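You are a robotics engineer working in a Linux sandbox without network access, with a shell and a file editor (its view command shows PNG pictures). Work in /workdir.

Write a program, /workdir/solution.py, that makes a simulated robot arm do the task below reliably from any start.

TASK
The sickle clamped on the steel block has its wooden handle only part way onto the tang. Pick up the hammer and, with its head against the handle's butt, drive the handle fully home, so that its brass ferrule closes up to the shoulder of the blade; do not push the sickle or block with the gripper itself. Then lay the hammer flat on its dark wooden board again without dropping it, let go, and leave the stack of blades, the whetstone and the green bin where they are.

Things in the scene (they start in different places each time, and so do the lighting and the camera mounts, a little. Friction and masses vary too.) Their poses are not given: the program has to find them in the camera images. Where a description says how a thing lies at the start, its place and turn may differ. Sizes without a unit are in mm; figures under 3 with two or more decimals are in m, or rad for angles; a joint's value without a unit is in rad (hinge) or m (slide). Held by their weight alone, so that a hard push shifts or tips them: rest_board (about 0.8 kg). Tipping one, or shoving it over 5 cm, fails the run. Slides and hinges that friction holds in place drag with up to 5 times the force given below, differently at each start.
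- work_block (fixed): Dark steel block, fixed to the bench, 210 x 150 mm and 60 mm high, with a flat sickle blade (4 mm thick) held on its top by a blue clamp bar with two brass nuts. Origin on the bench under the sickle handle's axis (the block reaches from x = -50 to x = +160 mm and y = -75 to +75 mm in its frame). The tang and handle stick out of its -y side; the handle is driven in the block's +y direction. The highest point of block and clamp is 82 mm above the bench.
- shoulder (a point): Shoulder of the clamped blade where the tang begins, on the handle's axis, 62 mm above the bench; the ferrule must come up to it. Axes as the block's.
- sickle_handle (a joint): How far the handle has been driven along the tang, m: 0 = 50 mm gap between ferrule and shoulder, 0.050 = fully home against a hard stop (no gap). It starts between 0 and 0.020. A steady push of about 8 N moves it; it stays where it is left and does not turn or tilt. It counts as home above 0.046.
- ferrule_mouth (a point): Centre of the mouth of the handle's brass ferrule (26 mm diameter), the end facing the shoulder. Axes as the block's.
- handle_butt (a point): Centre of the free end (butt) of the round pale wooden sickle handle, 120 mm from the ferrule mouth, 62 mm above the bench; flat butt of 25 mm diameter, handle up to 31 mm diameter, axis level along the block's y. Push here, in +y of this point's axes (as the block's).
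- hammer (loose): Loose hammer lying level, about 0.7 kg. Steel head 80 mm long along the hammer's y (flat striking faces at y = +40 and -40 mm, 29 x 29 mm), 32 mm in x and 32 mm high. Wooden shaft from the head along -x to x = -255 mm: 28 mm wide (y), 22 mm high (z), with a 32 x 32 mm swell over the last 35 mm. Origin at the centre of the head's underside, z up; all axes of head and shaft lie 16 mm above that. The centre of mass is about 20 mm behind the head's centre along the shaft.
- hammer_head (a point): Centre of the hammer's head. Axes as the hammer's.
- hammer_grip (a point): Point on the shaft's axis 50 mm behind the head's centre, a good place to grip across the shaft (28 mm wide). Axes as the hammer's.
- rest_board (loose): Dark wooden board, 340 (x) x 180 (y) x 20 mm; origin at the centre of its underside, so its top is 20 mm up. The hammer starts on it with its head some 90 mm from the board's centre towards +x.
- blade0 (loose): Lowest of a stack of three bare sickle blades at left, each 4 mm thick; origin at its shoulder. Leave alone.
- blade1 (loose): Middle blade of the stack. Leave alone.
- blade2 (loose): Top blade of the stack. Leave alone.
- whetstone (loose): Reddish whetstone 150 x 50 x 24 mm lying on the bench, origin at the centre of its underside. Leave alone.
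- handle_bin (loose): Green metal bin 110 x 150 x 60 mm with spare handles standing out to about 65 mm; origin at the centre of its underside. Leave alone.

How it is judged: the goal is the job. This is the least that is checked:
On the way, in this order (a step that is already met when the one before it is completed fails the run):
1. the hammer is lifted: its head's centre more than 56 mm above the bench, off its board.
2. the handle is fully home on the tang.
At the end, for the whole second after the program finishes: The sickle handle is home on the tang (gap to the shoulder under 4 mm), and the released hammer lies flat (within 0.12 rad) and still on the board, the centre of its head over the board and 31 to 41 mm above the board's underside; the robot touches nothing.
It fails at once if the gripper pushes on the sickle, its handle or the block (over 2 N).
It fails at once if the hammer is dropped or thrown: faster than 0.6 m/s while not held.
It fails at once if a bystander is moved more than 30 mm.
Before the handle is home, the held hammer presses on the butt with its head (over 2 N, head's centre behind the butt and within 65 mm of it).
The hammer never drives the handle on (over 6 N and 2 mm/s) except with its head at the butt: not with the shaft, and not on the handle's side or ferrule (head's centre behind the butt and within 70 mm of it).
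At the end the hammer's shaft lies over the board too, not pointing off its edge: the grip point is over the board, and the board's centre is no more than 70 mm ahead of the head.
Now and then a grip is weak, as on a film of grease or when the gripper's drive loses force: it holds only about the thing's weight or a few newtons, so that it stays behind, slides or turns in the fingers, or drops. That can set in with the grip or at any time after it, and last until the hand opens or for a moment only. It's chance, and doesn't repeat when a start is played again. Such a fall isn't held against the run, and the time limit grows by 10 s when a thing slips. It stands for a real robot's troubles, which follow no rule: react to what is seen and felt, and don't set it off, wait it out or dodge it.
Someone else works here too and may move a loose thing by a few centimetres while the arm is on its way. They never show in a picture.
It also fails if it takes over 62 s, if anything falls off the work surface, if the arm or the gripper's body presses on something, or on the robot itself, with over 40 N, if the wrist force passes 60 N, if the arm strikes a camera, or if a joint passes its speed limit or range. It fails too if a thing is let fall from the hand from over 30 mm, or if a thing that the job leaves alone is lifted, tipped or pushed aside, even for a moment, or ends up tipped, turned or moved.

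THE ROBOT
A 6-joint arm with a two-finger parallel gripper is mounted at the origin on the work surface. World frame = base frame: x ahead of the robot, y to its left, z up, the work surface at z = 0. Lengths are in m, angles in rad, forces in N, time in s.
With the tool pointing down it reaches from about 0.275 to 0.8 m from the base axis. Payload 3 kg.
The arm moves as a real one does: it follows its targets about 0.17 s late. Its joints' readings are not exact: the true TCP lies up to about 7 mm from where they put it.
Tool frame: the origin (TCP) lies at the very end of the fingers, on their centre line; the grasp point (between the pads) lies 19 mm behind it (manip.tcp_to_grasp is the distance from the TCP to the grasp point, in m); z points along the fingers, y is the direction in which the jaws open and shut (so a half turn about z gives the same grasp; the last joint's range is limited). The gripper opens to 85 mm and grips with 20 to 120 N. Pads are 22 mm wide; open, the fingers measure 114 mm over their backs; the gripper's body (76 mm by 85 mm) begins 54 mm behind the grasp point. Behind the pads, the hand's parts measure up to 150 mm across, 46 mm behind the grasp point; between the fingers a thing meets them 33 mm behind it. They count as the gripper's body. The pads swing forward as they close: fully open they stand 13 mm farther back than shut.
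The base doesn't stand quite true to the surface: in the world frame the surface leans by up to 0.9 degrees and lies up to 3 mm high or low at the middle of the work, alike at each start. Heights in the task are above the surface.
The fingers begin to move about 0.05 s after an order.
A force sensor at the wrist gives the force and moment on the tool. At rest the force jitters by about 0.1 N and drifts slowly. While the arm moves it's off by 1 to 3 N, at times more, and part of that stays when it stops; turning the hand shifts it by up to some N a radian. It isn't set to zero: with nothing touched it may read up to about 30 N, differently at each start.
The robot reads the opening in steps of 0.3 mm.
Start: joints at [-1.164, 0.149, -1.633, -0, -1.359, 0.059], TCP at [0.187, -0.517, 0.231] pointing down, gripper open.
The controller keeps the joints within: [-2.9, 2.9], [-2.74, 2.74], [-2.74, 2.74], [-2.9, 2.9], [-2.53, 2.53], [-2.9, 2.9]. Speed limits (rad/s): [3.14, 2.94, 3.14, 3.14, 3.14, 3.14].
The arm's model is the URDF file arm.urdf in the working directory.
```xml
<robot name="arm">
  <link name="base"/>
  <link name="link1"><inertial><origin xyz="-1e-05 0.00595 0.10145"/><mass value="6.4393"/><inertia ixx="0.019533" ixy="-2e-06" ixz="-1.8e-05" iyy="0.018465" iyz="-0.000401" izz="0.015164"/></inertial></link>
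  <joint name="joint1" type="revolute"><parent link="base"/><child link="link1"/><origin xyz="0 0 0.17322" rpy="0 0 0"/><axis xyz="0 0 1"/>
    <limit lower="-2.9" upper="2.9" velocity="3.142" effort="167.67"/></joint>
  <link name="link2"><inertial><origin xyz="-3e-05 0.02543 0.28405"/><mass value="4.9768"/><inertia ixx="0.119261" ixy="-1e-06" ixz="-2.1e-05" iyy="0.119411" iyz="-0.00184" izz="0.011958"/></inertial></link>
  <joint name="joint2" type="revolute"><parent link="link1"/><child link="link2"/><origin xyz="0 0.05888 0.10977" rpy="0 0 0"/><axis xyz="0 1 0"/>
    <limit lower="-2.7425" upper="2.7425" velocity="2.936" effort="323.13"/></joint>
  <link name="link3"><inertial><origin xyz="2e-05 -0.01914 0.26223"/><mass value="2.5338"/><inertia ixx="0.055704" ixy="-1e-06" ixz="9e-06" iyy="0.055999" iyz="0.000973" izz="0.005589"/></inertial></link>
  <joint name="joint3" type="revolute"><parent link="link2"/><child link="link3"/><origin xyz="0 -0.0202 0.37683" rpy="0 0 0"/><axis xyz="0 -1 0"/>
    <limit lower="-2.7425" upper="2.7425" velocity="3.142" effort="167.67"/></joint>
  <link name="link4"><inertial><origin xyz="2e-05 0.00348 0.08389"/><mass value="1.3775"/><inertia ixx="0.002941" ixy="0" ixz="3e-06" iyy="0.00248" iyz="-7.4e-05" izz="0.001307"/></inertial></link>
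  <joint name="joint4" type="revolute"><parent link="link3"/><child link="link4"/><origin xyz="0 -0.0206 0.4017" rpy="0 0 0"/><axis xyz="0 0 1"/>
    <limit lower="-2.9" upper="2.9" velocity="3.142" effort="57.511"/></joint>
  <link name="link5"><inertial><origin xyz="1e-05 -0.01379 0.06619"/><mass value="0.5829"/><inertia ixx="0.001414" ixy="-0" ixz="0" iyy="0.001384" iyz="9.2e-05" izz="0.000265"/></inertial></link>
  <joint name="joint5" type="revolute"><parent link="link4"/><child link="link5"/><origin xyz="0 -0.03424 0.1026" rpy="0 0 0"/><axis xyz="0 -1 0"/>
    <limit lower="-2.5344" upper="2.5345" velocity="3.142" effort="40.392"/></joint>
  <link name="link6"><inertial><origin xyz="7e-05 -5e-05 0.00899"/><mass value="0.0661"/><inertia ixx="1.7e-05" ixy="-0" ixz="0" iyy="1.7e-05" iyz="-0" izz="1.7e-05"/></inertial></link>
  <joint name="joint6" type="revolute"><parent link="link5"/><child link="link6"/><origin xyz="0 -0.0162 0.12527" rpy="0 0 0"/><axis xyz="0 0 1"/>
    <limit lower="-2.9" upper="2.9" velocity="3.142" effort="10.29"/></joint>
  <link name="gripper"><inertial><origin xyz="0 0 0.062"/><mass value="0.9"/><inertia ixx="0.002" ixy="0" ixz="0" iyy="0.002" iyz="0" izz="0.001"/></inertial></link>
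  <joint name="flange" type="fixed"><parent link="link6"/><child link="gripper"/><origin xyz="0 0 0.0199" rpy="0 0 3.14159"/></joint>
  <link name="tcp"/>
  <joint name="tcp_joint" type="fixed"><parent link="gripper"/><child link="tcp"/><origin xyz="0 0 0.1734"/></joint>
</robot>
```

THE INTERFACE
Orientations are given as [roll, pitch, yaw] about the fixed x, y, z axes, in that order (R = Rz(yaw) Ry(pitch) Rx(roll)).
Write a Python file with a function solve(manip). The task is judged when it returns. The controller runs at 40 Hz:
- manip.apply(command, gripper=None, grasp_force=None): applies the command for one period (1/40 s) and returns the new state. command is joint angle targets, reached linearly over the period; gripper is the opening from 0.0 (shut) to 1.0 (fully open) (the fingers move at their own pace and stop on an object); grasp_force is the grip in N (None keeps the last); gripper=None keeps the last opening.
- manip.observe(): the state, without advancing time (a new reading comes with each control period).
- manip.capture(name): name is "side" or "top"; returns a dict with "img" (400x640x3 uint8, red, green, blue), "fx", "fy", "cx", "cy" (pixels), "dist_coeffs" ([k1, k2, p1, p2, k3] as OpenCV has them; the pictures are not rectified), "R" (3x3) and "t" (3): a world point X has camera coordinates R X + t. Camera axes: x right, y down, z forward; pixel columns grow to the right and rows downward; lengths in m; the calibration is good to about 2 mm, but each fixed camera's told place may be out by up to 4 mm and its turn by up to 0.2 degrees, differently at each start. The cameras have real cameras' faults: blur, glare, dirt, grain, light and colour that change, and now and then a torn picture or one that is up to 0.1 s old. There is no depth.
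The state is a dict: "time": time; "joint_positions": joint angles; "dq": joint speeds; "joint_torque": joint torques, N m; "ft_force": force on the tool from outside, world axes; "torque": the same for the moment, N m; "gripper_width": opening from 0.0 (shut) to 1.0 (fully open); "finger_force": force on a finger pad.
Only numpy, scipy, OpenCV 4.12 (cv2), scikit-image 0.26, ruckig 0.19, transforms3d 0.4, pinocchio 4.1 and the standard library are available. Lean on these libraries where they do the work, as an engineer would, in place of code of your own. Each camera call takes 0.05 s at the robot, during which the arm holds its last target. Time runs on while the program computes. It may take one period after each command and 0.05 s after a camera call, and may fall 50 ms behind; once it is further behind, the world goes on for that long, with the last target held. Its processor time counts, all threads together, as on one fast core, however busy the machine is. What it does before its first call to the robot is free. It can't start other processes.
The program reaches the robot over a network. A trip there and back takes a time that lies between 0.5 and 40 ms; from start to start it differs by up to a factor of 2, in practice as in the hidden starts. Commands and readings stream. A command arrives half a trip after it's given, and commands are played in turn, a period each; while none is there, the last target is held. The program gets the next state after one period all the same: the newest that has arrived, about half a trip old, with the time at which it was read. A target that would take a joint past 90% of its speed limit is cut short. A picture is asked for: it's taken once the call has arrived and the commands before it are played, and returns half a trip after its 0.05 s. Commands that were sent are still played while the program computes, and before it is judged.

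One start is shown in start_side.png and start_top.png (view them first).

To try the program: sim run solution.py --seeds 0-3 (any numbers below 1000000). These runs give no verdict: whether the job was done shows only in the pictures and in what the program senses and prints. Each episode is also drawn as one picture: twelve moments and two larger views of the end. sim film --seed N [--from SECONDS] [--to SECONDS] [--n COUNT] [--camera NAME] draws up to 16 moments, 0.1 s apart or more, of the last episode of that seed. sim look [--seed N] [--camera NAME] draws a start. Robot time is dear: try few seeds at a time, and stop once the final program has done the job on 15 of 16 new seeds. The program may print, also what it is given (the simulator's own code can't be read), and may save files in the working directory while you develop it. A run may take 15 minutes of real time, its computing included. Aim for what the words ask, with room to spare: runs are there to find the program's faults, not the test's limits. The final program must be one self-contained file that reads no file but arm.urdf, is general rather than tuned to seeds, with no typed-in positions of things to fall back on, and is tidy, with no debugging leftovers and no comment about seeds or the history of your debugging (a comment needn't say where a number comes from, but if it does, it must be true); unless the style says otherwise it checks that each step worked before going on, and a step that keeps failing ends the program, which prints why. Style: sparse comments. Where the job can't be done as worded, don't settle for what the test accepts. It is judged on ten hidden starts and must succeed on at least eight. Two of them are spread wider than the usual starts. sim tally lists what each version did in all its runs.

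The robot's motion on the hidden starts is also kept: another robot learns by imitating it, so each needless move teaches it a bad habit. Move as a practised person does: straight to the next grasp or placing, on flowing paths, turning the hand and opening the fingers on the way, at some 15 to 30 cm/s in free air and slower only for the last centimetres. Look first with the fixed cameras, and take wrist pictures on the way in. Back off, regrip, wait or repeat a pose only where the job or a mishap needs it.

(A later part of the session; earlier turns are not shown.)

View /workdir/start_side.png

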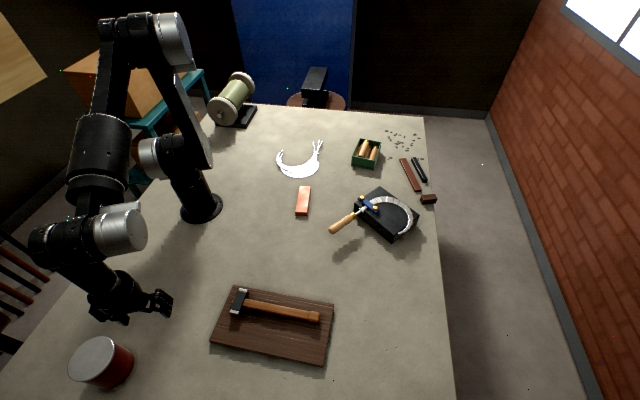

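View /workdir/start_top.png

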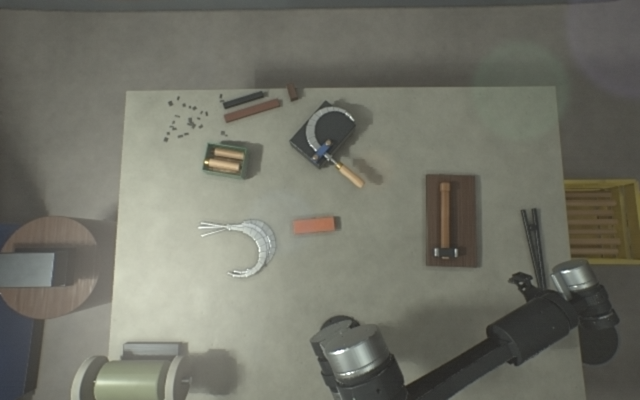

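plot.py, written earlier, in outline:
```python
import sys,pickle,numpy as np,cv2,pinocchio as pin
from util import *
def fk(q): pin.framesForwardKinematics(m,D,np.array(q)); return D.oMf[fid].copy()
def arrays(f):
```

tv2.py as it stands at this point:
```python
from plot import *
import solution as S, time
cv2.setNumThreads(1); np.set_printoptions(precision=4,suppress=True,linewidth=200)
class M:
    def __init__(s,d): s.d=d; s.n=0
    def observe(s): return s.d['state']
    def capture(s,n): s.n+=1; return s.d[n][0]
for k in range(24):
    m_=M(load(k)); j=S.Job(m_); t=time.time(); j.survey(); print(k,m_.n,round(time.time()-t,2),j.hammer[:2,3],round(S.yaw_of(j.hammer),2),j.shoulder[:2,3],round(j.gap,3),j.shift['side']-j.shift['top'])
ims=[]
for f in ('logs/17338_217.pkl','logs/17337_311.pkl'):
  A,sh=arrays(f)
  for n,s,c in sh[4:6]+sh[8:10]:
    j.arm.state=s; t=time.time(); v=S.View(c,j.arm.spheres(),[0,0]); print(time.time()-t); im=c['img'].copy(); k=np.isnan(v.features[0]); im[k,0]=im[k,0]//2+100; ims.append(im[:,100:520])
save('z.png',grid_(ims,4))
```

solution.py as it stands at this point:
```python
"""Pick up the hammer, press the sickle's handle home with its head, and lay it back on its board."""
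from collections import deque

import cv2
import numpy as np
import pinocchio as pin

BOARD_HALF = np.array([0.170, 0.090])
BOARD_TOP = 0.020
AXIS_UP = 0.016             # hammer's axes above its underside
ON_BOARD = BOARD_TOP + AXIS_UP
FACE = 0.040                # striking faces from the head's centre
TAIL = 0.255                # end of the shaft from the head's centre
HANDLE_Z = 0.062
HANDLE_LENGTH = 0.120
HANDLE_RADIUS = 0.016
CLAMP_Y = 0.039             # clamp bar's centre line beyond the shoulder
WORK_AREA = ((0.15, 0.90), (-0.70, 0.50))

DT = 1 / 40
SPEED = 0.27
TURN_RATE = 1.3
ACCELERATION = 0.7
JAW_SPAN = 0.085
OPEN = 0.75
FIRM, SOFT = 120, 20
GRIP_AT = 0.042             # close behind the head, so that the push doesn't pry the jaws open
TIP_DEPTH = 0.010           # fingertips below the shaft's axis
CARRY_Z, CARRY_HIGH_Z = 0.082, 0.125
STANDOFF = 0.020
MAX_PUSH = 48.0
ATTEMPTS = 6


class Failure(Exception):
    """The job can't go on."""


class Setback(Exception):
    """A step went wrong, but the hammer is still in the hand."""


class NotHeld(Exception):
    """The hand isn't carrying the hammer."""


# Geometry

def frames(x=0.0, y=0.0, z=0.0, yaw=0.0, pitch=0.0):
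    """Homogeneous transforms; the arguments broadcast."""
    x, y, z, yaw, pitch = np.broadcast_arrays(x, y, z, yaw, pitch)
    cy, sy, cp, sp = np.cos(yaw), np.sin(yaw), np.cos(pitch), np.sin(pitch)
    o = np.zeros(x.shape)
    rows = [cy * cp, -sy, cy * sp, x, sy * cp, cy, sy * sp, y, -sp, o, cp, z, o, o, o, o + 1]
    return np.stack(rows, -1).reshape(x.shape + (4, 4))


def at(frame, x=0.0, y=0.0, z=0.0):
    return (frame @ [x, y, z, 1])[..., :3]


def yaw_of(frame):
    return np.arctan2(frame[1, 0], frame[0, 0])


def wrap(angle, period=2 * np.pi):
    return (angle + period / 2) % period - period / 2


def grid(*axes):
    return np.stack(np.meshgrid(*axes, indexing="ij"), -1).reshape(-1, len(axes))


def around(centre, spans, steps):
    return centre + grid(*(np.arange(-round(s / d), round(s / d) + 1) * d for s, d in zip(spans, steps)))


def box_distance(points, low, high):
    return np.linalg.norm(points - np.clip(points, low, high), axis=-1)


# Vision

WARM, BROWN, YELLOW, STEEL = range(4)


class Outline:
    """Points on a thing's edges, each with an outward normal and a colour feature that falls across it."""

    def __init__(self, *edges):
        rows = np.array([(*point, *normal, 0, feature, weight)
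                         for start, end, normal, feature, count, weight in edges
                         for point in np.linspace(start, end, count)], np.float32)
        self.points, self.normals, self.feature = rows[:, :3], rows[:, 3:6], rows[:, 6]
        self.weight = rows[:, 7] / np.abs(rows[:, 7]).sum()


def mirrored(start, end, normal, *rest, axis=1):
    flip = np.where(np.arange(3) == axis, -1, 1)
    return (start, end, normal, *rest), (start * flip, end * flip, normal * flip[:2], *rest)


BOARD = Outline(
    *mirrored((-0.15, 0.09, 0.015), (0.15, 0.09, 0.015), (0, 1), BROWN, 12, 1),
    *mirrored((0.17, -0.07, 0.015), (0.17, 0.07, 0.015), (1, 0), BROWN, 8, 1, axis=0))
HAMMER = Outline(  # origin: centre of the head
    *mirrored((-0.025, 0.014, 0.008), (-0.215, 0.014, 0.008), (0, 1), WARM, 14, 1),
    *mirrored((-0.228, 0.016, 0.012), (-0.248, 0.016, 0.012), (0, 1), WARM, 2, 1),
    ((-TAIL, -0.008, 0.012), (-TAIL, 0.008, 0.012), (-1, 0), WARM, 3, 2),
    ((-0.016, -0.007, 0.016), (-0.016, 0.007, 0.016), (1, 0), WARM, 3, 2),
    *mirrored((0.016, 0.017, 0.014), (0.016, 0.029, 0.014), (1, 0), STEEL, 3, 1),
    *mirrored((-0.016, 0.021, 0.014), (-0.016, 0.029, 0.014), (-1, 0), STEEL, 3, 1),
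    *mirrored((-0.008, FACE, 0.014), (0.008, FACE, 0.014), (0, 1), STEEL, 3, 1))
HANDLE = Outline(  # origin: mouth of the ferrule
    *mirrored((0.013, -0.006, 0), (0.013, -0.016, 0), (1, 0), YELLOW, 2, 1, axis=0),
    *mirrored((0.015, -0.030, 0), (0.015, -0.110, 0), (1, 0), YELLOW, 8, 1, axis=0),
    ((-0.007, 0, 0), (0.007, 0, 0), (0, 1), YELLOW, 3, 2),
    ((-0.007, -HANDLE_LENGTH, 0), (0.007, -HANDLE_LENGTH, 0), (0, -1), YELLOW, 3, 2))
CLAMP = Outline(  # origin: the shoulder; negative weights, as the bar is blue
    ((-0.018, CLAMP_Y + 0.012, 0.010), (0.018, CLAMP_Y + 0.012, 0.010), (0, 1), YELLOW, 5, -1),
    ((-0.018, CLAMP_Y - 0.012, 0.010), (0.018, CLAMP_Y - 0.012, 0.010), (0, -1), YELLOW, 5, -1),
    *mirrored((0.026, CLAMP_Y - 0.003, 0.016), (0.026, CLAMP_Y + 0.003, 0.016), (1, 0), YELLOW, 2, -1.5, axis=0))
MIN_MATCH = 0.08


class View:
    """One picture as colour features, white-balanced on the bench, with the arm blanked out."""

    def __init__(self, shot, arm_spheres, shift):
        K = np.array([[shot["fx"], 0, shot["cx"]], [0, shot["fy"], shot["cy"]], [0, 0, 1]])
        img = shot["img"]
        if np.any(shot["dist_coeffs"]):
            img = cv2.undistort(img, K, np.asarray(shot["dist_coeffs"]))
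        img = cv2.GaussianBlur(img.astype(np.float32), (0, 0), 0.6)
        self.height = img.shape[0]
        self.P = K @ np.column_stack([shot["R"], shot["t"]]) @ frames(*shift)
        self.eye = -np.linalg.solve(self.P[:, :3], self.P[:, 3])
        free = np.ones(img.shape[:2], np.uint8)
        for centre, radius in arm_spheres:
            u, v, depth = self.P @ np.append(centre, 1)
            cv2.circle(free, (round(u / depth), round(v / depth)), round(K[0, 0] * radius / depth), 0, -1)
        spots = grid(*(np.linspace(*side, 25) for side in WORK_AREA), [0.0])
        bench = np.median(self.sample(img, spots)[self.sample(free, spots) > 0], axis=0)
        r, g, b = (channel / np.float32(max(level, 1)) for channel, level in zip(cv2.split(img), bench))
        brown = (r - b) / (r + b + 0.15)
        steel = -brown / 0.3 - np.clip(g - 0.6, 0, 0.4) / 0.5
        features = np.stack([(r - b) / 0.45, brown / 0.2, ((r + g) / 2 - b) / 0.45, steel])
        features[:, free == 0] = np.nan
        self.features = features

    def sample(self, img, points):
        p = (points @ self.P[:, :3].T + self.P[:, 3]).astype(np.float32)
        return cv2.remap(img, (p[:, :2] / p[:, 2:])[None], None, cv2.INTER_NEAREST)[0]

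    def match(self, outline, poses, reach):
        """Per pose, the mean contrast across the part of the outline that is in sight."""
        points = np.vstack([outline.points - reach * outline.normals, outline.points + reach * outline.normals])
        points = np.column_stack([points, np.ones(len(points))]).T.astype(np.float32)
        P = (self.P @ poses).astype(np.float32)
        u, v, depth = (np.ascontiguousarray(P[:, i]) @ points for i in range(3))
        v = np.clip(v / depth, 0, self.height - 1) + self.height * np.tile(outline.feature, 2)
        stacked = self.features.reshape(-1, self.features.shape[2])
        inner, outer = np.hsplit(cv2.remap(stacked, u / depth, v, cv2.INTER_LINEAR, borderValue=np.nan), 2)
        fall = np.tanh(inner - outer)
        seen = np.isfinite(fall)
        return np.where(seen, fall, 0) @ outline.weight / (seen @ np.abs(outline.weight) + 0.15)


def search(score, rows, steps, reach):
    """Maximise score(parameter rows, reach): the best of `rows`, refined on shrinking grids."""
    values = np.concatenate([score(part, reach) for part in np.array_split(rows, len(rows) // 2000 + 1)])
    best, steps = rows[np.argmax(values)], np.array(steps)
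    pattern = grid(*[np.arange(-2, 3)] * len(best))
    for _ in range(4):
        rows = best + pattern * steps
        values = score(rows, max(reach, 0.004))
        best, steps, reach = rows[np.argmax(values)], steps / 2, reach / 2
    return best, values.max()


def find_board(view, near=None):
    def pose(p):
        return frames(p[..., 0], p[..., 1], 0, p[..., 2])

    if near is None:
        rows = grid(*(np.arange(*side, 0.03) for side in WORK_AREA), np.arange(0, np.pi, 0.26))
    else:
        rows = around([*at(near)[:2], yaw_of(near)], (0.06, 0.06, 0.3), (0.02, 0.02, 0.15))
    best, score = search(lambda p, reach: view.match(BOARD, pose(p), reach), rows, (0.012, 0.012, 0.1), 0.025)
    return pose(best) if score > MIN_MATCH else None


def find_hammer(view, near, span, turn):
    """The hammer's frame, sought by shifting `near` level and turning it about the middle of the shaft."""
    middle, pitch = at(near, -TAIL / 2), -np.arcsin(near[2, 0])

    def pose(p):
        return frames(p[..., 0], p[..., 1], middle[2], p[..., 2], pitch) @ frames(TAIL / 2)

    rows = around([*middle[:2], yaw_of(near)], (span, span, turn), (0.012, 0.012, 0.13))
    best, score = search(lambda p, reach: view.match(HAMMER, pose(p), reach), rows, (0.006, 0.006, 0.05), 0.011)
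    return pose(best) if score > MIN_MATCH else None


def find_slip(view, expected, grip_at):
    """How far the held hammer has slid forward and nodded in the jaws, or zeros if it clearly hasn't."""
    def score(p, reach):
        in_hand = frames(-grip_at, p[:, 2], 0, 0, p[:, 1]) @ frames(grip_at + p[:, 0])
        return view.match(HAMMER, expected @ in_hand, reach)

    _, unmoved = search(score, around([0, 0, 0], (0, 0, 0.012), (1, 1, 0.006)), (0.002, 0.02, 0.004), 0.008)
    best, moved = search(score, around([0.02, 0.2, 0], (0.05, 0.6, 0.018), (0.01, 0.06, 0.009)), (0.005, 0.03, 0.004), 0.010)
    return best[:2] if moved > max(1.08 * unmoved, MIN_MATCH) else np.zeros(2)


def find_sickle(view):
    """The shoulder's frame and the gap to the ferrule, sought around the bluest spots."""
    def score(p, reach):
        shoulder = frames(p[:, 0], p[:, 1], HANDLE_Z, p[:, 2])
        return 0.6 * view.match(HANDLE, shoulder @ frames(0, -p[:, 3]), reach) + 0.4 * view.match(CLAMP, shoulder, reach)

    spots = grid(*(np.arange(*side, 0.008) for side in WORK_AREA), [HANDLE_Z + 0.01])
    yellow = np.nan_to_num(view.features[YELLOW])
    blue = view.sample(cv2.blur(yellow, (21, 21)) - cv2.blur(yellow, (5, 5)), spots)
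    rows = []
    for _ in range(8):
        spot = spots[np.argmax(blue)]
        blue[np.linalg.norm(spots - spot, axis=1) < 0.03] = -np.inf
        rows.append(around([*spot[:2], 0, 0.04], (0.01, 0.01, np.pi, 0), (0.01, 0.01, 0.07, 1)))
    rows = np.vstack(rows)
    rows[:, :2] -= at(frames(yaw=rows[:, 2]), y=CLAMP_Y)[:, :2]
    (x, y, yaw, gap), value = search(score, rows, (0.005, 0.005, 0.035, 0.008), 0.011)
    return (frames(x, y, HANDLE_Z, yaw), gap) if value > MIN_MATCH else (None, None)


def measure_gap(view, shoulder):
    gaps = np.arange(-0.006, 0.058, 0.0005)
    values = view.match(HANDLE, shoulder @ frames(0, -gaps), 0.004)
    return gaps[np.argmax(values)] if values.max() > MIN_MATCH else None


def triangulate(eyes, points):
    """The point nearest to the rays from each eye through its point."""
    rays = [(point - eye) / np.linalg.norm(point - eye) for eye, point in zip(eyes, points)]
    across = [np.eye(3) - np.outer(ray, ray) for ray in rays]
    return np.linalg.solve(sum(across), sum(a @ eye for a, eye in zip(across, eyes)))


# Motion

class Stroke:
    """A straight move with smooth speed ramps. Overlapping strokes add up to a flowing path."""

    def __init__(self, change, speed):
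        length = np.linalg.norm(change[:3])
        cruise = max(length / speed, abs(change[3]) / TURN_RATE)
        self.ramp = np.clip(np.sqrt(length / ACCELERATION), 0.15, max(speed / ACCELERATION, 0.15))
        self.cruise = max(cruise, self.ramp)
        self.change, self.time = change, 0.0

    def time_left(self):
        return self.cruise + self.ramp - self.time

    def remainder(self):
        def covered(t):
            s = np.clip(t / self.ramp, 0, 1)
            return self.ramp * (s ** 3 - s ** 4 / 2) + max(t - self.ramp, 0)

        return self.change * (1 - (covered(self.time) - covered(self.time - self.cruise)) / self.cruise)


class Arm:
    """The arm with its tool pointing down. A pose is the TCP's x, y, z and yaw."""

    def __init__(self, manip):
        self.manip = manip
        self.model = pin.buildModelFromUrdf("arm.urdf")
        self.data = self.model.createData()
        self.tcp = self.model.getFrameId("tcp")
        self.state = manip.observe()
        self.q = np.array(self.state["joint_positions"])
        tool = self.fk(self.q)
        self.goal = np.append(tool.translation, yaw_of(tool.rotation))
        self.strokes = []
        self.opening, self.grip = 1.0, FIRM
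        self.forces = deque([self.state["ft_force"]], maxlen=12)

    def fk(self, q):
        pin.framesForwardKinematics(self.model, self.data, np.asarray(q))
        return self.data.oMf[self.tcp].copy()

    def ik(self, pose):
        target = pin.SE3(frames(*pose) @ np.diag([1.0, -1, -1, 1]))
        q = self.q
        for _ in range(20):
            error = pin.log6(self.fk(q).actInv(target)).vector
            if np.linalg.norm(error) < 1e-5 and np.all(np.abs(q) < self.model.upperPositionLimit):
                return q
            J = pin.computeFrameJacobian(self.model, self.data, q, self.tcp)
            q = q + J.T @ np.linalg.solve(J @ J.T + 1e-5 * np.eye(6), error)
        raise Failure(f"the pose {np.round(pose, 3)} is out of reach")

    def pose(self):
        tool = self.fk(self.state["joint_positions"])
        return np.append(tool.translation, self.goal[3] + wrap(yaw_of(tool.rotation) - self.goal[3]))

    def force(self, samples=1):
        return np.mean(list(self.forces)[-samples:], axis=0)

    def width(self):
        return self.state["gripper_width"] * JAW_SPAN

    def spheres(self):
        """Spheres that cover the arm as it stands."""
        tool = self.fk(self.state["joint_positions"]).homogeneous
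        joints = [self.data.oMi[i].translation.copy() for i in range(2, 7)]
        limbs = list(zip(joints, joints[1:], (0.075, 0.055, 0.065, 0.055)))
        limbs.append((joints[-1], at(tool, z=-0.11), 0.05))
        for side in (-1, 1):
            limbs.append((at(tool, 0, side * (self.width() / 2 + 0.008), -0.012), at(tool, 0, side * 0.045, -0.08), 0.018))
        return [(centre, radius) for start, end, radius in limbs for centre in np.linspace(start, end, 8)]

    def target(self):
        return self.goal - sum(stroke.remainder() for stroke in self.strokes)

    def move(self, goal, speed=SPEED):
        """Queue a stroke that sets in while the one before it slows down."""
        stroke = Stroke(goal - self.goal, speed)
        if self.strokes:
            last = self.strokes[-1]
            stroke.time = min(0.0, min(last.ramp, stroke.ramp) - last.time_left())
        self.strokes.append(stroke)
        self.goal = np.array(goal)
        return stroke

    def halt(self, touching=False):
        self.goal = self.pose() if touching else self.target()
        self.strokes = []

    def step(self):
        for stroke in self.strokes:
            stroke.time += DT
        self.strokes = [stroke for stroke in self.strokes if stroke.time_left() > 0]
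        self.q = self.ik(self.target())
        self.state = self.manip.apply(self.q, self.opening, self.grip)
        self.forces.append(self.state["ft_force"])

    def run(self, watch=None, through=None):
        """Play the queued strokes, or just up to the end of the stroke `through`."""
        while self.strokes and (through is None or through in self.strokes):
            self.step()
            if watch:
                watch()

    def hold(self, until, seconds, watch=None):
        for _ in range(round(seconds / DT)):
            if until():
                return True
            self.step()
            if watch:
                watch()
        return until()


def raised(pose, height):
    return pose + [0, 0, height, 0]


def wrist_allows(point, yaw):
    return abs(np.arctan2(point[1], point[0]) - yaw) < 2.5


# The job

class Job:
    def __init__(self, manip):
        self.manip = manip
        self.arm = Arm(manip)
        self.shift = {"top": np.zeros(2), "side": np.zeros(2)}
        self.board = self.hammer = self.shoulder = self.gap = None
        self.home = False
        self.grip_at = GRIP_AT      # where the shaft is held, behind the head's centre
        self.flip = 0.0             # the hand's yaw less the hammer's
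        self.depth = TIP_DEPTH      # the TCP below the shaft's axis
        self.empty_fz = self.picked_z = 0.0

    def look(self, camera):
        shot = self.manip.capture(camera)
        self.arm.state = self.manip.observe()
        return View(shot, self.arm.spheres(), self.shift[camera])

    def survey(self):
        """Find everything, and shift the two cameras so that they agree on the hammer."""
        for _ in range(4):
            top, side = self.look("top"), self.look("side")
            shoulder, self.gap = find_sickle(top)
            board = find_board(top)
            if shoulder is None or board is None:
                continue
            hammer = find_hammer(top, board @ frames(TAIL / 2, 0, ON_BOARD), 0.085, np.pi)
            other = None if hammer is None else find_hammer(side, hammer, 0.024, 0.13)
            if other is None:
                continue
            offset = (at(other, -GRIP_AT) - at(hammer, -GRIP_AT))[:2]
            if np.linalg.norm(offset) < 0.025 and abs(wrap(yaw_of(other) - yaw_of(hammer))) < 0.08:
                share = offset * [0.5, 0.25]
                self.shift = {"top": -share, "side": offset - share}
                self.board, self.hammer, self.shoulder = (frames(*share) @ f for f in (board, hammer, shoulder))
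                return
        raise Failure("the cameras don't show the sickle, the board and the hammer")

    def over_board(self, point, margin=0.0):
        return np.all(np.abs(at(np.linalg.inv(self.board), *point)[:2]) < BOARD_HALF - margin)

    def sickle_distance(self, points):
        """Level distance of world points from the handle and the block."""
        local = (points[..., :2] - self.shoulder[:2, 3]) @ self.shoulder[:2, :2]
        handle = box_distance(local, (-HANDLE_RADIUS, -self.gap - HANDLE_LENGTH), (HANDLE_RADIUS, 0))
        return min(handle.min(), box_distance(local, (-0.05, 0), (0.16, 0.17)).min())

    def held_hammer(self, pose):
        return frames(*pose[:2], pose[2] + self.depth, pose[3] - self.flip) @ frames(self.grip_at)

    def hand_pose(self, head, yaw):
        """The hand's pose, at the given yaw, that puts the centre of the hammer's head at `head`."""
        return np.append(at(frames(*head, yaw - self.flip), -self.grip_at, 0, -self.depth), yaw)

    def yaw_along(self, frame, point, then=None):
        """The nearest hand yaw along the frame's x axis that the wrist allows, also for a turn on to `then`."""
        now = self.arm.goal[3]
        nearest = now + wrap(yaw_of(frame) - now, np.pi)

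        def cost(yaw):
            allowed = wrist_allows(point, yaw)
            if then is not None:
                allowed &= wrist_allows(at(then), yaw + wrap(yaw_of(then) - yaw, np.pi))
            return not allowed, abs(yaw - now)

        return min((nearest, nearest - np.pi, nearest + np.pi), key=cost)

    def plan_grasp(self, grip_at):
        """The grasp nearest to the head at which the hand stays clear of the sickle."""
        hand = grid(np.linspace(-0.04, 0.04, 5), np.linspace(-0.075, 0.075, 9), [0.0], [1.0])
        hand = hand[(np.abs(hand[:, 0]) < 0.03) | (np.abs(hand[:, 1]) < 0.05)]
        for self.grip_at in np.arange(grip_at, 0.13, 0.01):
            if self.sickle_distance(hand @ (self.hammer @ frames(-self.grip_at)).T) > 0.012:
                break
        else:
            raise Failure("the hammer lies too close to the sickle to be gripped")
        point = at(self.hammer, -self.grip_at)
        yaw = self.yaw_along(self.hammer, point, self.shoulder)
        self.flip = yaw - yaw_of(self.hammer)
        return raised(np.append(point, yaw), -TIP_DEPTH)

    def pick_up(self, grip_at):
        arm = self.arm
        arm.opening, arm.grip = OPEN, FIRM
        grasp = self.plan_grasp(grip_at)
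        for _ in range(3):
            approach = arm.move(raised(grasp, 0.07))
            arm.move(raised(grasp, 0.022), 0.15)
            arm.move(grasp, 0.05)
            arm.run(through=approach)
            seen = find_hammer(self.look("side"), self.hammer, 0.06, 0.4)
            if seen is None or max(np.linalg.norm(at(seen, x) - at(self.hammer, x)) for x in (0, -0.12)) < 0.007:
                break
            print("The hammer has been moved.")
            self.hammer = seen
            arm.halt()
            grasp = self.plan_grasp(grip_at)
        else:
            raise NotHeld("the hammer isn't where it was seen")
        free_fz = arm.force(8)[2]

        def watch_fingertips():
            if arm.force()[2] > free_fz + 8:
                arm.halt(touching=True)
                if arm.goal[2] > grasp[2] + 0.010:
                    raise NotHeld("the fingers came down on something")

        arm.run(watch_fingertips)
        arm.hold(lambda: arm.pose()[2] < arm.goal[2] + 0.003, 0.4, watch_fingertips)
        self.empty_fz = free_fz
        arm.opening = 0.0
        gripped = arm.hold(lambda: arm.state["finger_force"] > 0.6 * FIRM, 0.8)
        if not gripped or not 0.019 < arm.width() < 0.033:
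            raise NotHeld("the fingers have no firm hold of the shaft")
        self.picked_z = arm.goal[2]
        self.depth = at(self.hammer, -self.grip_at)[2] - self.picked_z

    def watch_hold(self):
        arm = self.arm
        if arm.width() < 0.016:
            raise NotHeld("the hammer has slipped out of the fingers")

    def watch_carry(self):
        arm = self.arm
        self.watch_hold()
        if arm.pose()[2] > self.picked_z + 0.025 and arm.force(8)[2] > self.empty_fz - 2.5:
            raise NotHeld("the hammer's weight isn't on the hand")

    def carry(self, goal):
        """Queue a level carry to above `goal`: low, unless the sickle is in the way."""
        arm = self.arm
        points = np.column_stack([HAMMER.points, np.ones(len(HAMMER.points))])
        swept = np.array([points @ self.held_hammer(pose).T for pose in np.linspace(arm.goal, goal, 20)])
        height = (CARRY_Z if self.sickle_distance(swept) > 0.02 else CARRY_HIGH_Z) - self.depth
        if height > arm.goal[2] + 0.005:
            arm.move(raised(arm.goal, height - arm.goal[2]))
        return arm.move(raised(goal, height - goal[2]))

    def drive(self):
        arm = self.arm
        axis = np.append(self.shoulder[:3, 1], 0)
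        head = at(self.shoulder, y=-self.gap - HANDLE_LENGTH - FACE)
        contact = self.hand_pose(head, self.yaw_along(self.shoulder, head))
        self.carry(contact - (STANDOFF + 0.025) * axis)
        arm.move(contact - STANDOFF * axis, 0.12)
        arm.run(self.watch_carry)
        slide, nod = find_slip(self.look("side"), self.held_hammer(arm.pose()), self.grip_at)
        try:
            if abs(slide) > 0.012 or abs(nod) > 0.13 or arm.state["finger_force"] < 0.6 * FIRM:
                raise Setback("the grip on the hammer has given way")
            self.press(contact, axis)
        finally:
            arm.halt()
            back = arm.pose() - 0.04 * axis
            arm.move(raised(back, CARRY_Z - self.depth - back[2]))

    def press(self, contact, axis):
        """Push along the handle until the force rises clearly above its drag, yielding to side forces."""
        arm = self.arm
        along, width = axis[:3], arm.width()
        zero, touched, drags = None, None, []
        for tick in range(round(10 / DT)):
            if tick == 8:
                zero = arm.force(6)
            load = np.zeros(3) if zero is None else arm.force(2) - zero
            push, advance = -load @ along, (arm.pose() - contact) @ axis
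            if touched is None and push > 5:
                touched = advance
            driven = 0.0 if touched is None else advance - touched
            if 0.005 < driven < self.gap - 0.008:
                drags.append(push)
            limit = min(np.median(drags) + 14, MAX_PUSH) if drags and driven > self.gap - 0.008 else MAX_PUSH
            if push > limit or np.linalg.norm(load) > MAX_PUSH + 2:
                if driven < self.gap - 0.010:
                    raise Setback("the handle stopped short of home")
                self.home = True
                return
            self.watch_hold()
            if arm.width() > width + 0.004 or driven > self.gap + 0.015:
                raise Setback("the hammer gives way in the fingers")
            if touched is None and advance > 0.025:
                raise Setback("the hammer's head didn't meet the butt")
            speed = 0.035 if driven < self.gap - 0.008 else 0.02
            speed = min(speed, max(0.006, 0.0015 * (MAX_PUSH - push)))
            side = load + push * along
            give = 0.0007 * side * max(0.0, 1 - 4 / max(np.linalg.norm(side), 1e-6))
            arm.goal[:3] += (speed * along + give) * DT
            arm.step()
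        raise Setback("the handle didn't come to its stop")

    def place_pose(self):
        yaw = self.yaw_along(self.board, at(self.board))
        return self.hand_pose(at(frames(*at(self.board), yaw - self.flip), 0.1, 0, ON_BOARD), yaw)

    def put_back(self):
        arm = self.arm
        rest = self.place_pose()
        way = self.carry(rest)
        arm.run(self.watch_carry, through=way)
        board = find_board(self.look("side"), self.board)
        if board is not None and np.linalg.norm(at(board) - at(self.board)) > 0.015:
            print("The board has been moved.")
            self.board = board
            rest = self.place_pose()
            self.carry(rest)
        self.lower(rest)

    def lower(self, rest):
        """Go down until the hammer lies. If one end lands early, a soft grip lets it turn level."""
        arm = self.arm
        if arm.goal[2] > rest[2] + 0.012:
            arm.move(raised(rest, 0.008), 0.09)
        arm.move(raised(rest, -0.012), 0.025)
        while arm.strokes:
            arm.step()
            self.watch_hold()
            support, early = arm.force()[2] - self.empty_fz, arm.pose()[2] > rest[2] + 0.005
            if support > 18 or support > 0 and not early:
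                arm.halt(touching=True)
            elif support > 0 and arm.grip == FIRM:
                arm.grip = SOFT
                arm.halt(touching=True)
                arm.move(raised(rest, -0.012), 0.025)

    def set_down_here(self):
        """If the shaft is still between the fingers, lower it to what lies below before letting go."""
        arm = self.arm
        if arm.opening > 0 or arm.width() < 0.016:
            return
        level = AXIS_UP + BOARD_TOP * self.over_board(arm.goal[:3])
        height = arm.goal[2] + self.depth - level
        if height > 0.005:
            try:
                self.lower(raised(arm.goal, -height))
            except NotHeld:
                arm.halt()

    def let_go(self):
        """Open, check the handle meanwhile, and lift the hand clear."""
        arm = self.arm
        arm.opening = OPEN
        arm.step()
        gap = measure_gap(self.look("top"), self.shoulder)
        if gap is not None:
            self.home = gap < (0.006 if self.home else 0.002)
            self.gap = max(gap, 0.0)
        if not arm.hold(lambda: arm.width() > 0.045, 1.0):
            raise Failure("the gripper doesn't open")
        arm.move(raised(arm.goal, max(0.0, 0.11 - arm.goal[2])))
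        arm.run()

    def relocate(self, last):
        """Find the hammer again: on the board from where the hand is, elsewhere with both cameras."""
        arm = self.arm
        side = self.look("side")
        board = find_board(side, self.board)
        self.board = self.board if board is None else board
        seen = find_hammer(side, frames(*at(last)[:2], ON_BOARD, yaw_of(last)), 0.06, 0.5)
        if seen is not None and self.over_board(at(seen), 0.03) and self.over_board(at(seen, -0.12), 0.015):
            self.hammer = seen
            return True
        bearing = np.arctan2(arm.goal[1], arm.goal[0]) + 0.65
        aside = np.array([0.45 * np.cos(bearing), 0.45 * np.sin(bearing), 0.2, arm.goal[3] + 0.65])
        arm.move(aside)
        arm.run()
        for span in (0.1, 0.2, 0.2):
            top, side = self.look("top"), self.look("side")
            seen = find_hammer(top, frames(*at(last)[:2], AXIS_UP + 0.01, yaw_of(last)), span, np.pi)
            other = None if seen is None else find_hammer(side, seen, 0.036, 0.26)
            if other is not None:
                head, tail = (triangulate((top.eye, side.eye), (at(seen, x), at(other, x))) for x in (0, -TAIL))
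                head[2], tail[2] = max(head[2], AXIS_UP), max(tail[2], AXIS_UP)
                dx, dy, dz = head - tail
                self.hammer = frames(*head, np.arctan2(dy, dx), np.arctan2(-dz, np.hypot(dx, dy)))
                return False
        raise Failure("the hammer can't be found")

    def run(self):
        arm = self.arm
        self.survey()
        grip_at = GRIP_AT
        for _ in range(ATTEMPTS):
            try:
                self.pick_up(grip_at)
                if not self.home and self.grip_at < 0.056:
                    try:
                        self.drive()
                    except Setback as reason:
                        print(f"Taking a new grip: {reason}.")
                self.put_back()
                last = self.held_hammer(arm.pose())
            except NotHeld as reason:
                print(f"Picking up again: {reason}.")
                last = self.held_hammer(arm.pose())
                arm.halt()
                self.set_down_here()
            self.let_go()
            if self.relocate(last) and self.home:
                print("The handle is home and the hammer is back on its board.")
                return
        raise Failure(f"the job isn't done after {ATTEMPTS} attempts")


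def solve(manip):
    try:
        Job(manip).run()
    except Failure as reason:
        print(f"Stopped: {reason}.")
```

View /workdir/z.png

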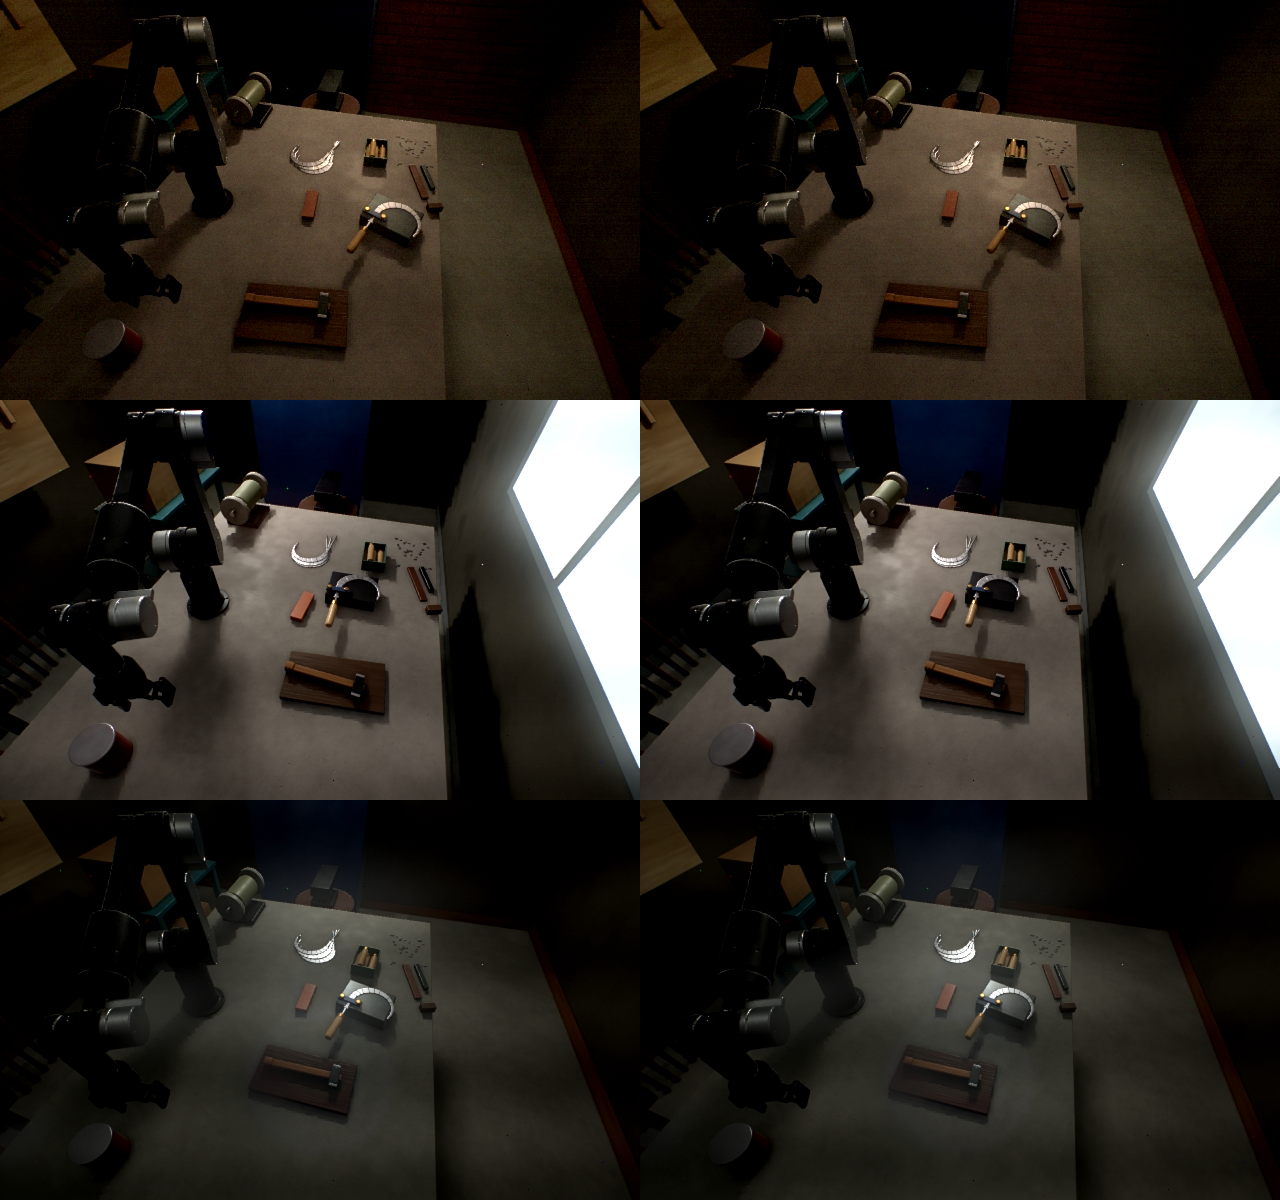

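```bash
cd /workdir; python - <<'E'
s=open('solution.py').read()
s=s.replace('''def find_hammer(view, near, span, turn):
    """The hammer's frame, sought by shifting `near` level and turning it about the middle of the shaft."""''','''def find_hammer(view, near, span, turn=None):
    """The hammer's frame, within `span` and `turn` of `near`; with no `turn`, pointing any way."""''')
s=s.replace('''    rows = around([*middle[:2], yaw_of(near)], (span, span, turn), (0.012, 0.012, 0.13))
    best, score = search(lambda p, reach: view.match(HAMMER, pose(p), reach), rows, (0.006, 0.006, 0.05), 0.011)
    return''','''    def fit(centre, spans):
        rows = around(centre, spans, (0.012, 0.012, 0.1))
        return search(lambda p, reach: view.match(HAMMER, pose(p), reach), rows, (0.006, 0.006, 0.05), 0.011)

    best, score = fit([*middle[:2], yaw_of(near)], (span, span, turn or np.pi))
    if turn is None:
        fits = [fit(best + [0, 0, half_turn], (0.036, 0.036, 0)) for half_turn in (0, np.pi)]
        best, score = max(fits, key=lambda found: found[1])
    return''')
s=s.replace("0.085, np.pi)","0.085)").replace("span, np.pi)","span)")
open('solution.py','w').write(s)
E
cat > tv3.py <<'E'
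from plot import *
import solution as S, time
np.set_printoptions(precision=3,suppress=True,linewidth=200)
for k in range(24):
    d=load(k); o=[]
    for n in ('top','side'):
        v=S.View(d[n][0],[],[0,0]); b=S.find_board(v); h=S.find_hammer(v,b@S.frames(S.TAIL/2,0,.036),.085)
        f=S.find_hammer(v,h@S.frames(-S.TAIL,0,0,np.pi),.024,.01)
        o+=[S.yaw_of(h),v.match(S.HAMMER,h[None],.004)[0],v.match(S.HAMMER,f[None],.004)[0] if f is not None else 0]
    print(k,np.array(o))
E
OMP_NUM_THREADS=1 python tv3.py;OMP_NUM_THREADS=1 python tv2.py
```

View /workdir/z.png

```text
0 [0.431 0.213 0.182 0.363 0.393 0.287]
1 [0.048 0.194 0.165 0.162 0.485 0.429]
2 [0.012 0.185 0.137 0.106 0.402 0.272]
3 [ 0.006  0.226  0.203 -0.025  0.499  0.377]
4 [-2.913  0.211  0.185 -2.838  0.429  0.299]
5 [-0.037  0.216  0.147 -0.05   0.483  0.354]
6 [-0.317  0.174  0.153 -0.261  0.343  0.203]
7 [0.006 0.188 0.146 0.031 0.318 0.208]
8 [0.164 0.194 0.166 0.091 0.263 0.22 ]
9 [-0.454  0.186  0.129 -0.423  0.407  0.279]
10 [-0.056  0.232  0.198  0.043  0.327  0.314]
11 [-0.003  0.185  0.126 -0.059  0.466  0.364]
12 [0.172 0.158 0.148 0.21  0.38  0.305]
13 [-0.113  0.161  0.145 -0.146  0.506  0.366]
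14 [-0.033  0.175  0.154  0.012  0.279  0.259]
15 [0.044 0.211 0.179 0.006 0.487 0.423]
16 [3.023 0.181 0.147 3.11  0.33  0.282]
17 [-0.081  0.17   0.106 -0.031  0.331  0.203]
18 [0.145 0.209 0.186 0.087 0.308 0.223]
19 [-0.157  0.215  0.191 -0.113  0.48   0.39 ]
20 [-0.031  0.206  0.168  0.056  0.467  0.346]
21 [-2.734  0.193  0.113 -2.709  0.329  0.24 ]
22 [2.887 0.176 0.145 2.951 0.314 0.267]
23 [-0.088  0.2    0.147 -0.063  0.29   0.204]
0 2 0.13 [ 0.6225 -0.3186] 0.43 [0.5228 0.0919] 0.032 [ 0.0068 -0.0137]
Traceback (most recent call last):
  File "/workdir/tv2.py", line 9, in <module>
    m_=M(load(k)); j=S.Job(m_); t=time.time(); j.survey(); print(k,m_.n,round(time.time()-t,2),j.hammer[:2,3],round(S.yaw_of(j.hammer),2),j.shoulder[:2,3],round(j.gap,3),j.shift['side']-j.shift['top'])
                                               ~~~~~~~~^^
  File "/workdir/solution.py", line 416, in survey
    raise Failure("the cameras don't show the sickle, the board and the hammer")
solution.Failure: the cameras don't show the sickle, the board and the hammer
```

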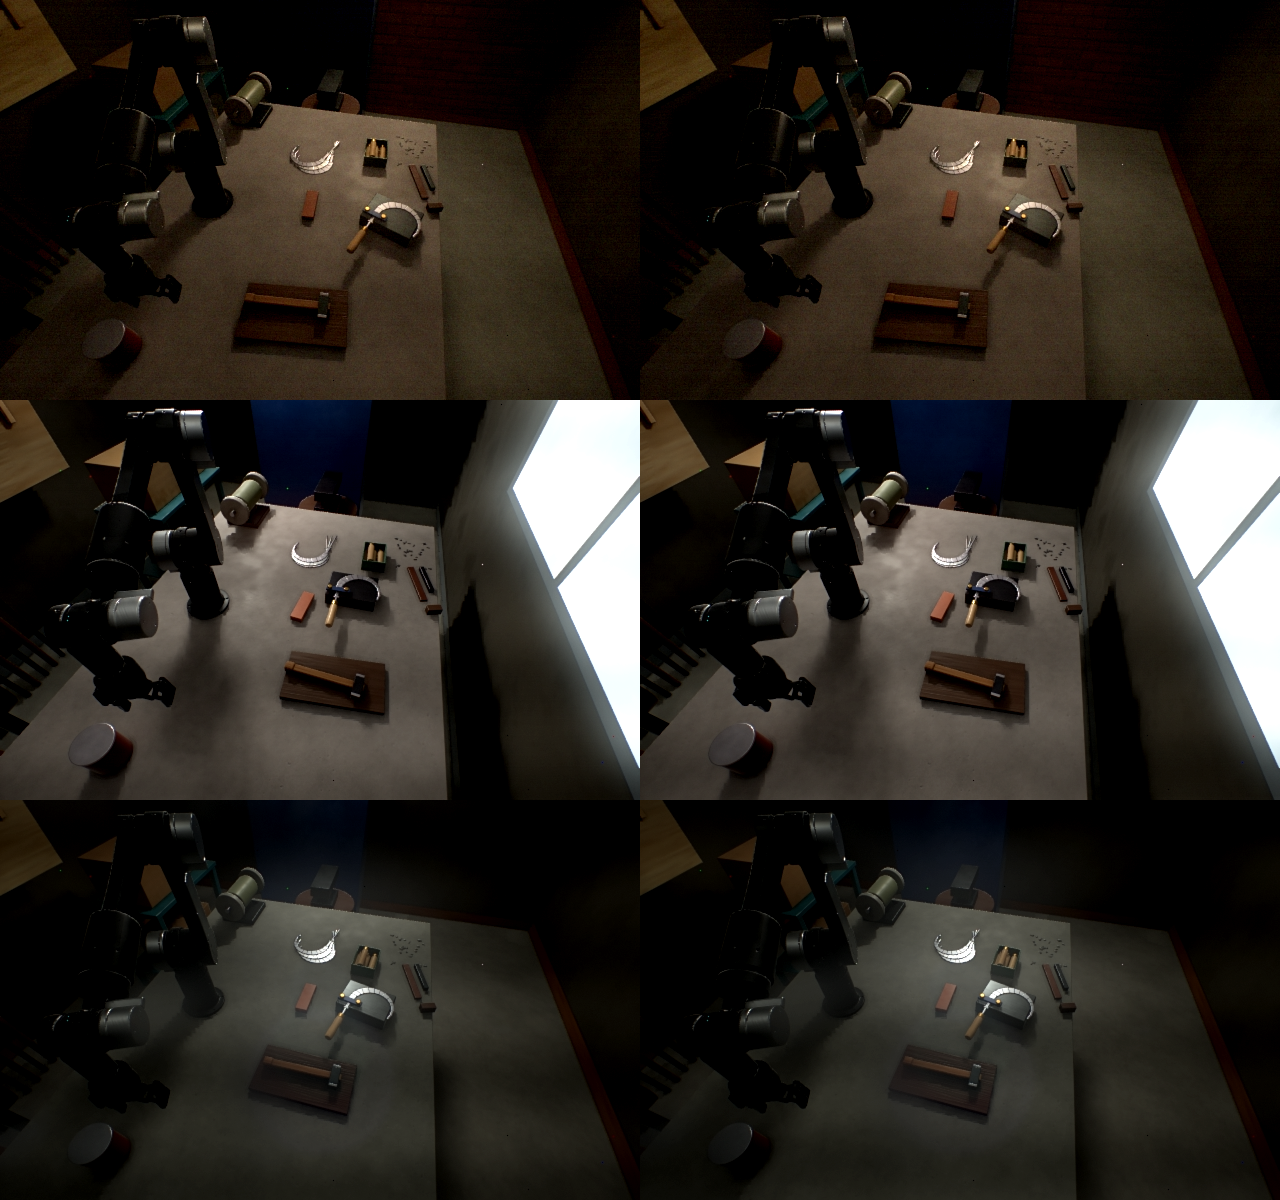

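```bash
cd /workdir; rm z.png; python - <<'E'
from plot import *
import solution as S, vis as V
np.set_printoptions(precision=3,suppress=True,linewidth=200)
d=load(1)
for n in ('top','side'):
    v0=[V.View(d[n][0],[])]; b,_=V.find_board(v0); h,s=V.find_hammer(v0,b,(.07,.07,np.pi),.036); H0=V.frames(h[0],h[1],.036,h[2])@V.frames(.11,0,0,0)
    v=S.View(d[n][0],[],[0,0]); b=S.find_board(v); H=S.find_hammer(v,b@S.frames(S.TAIL/2,0,.036),.085)
    print(h,s,H0[:3,3],H[:3,3],S.yaw_of(H),v.match(S.HAMMER,np.array([H0,H]),.004))
    print(H)
E
```

```text
[ 0.459 -0.356  0.129] 0.20358498 [ 0.568 -0.342  0.036] [ 0.565 -0.354  0.036] 0.04750000000000001 [0.139 0.194]
[[ 0.999 -0.047  0.     0.565]
 [ 0.047  0.999  0.    -0.354]
 [ 0.     0.     1.     0.036]
 [ 0.     0.     0.     1.   ]]
[ 0.463 -0.367  6.415] 0.53212875 [ 0.572 -0.353  0.036] [ 0.573 -0.346  0.036] 0.16181469282041358 [0.467 0.485]
[[ 0.987 -0.161  0.     0.573]
 [ 0.161  0.987  0.    -0.346]
 [ 0.     0.     1.     0.036]
 [ 0.     0.     0.     1.   ]]
```

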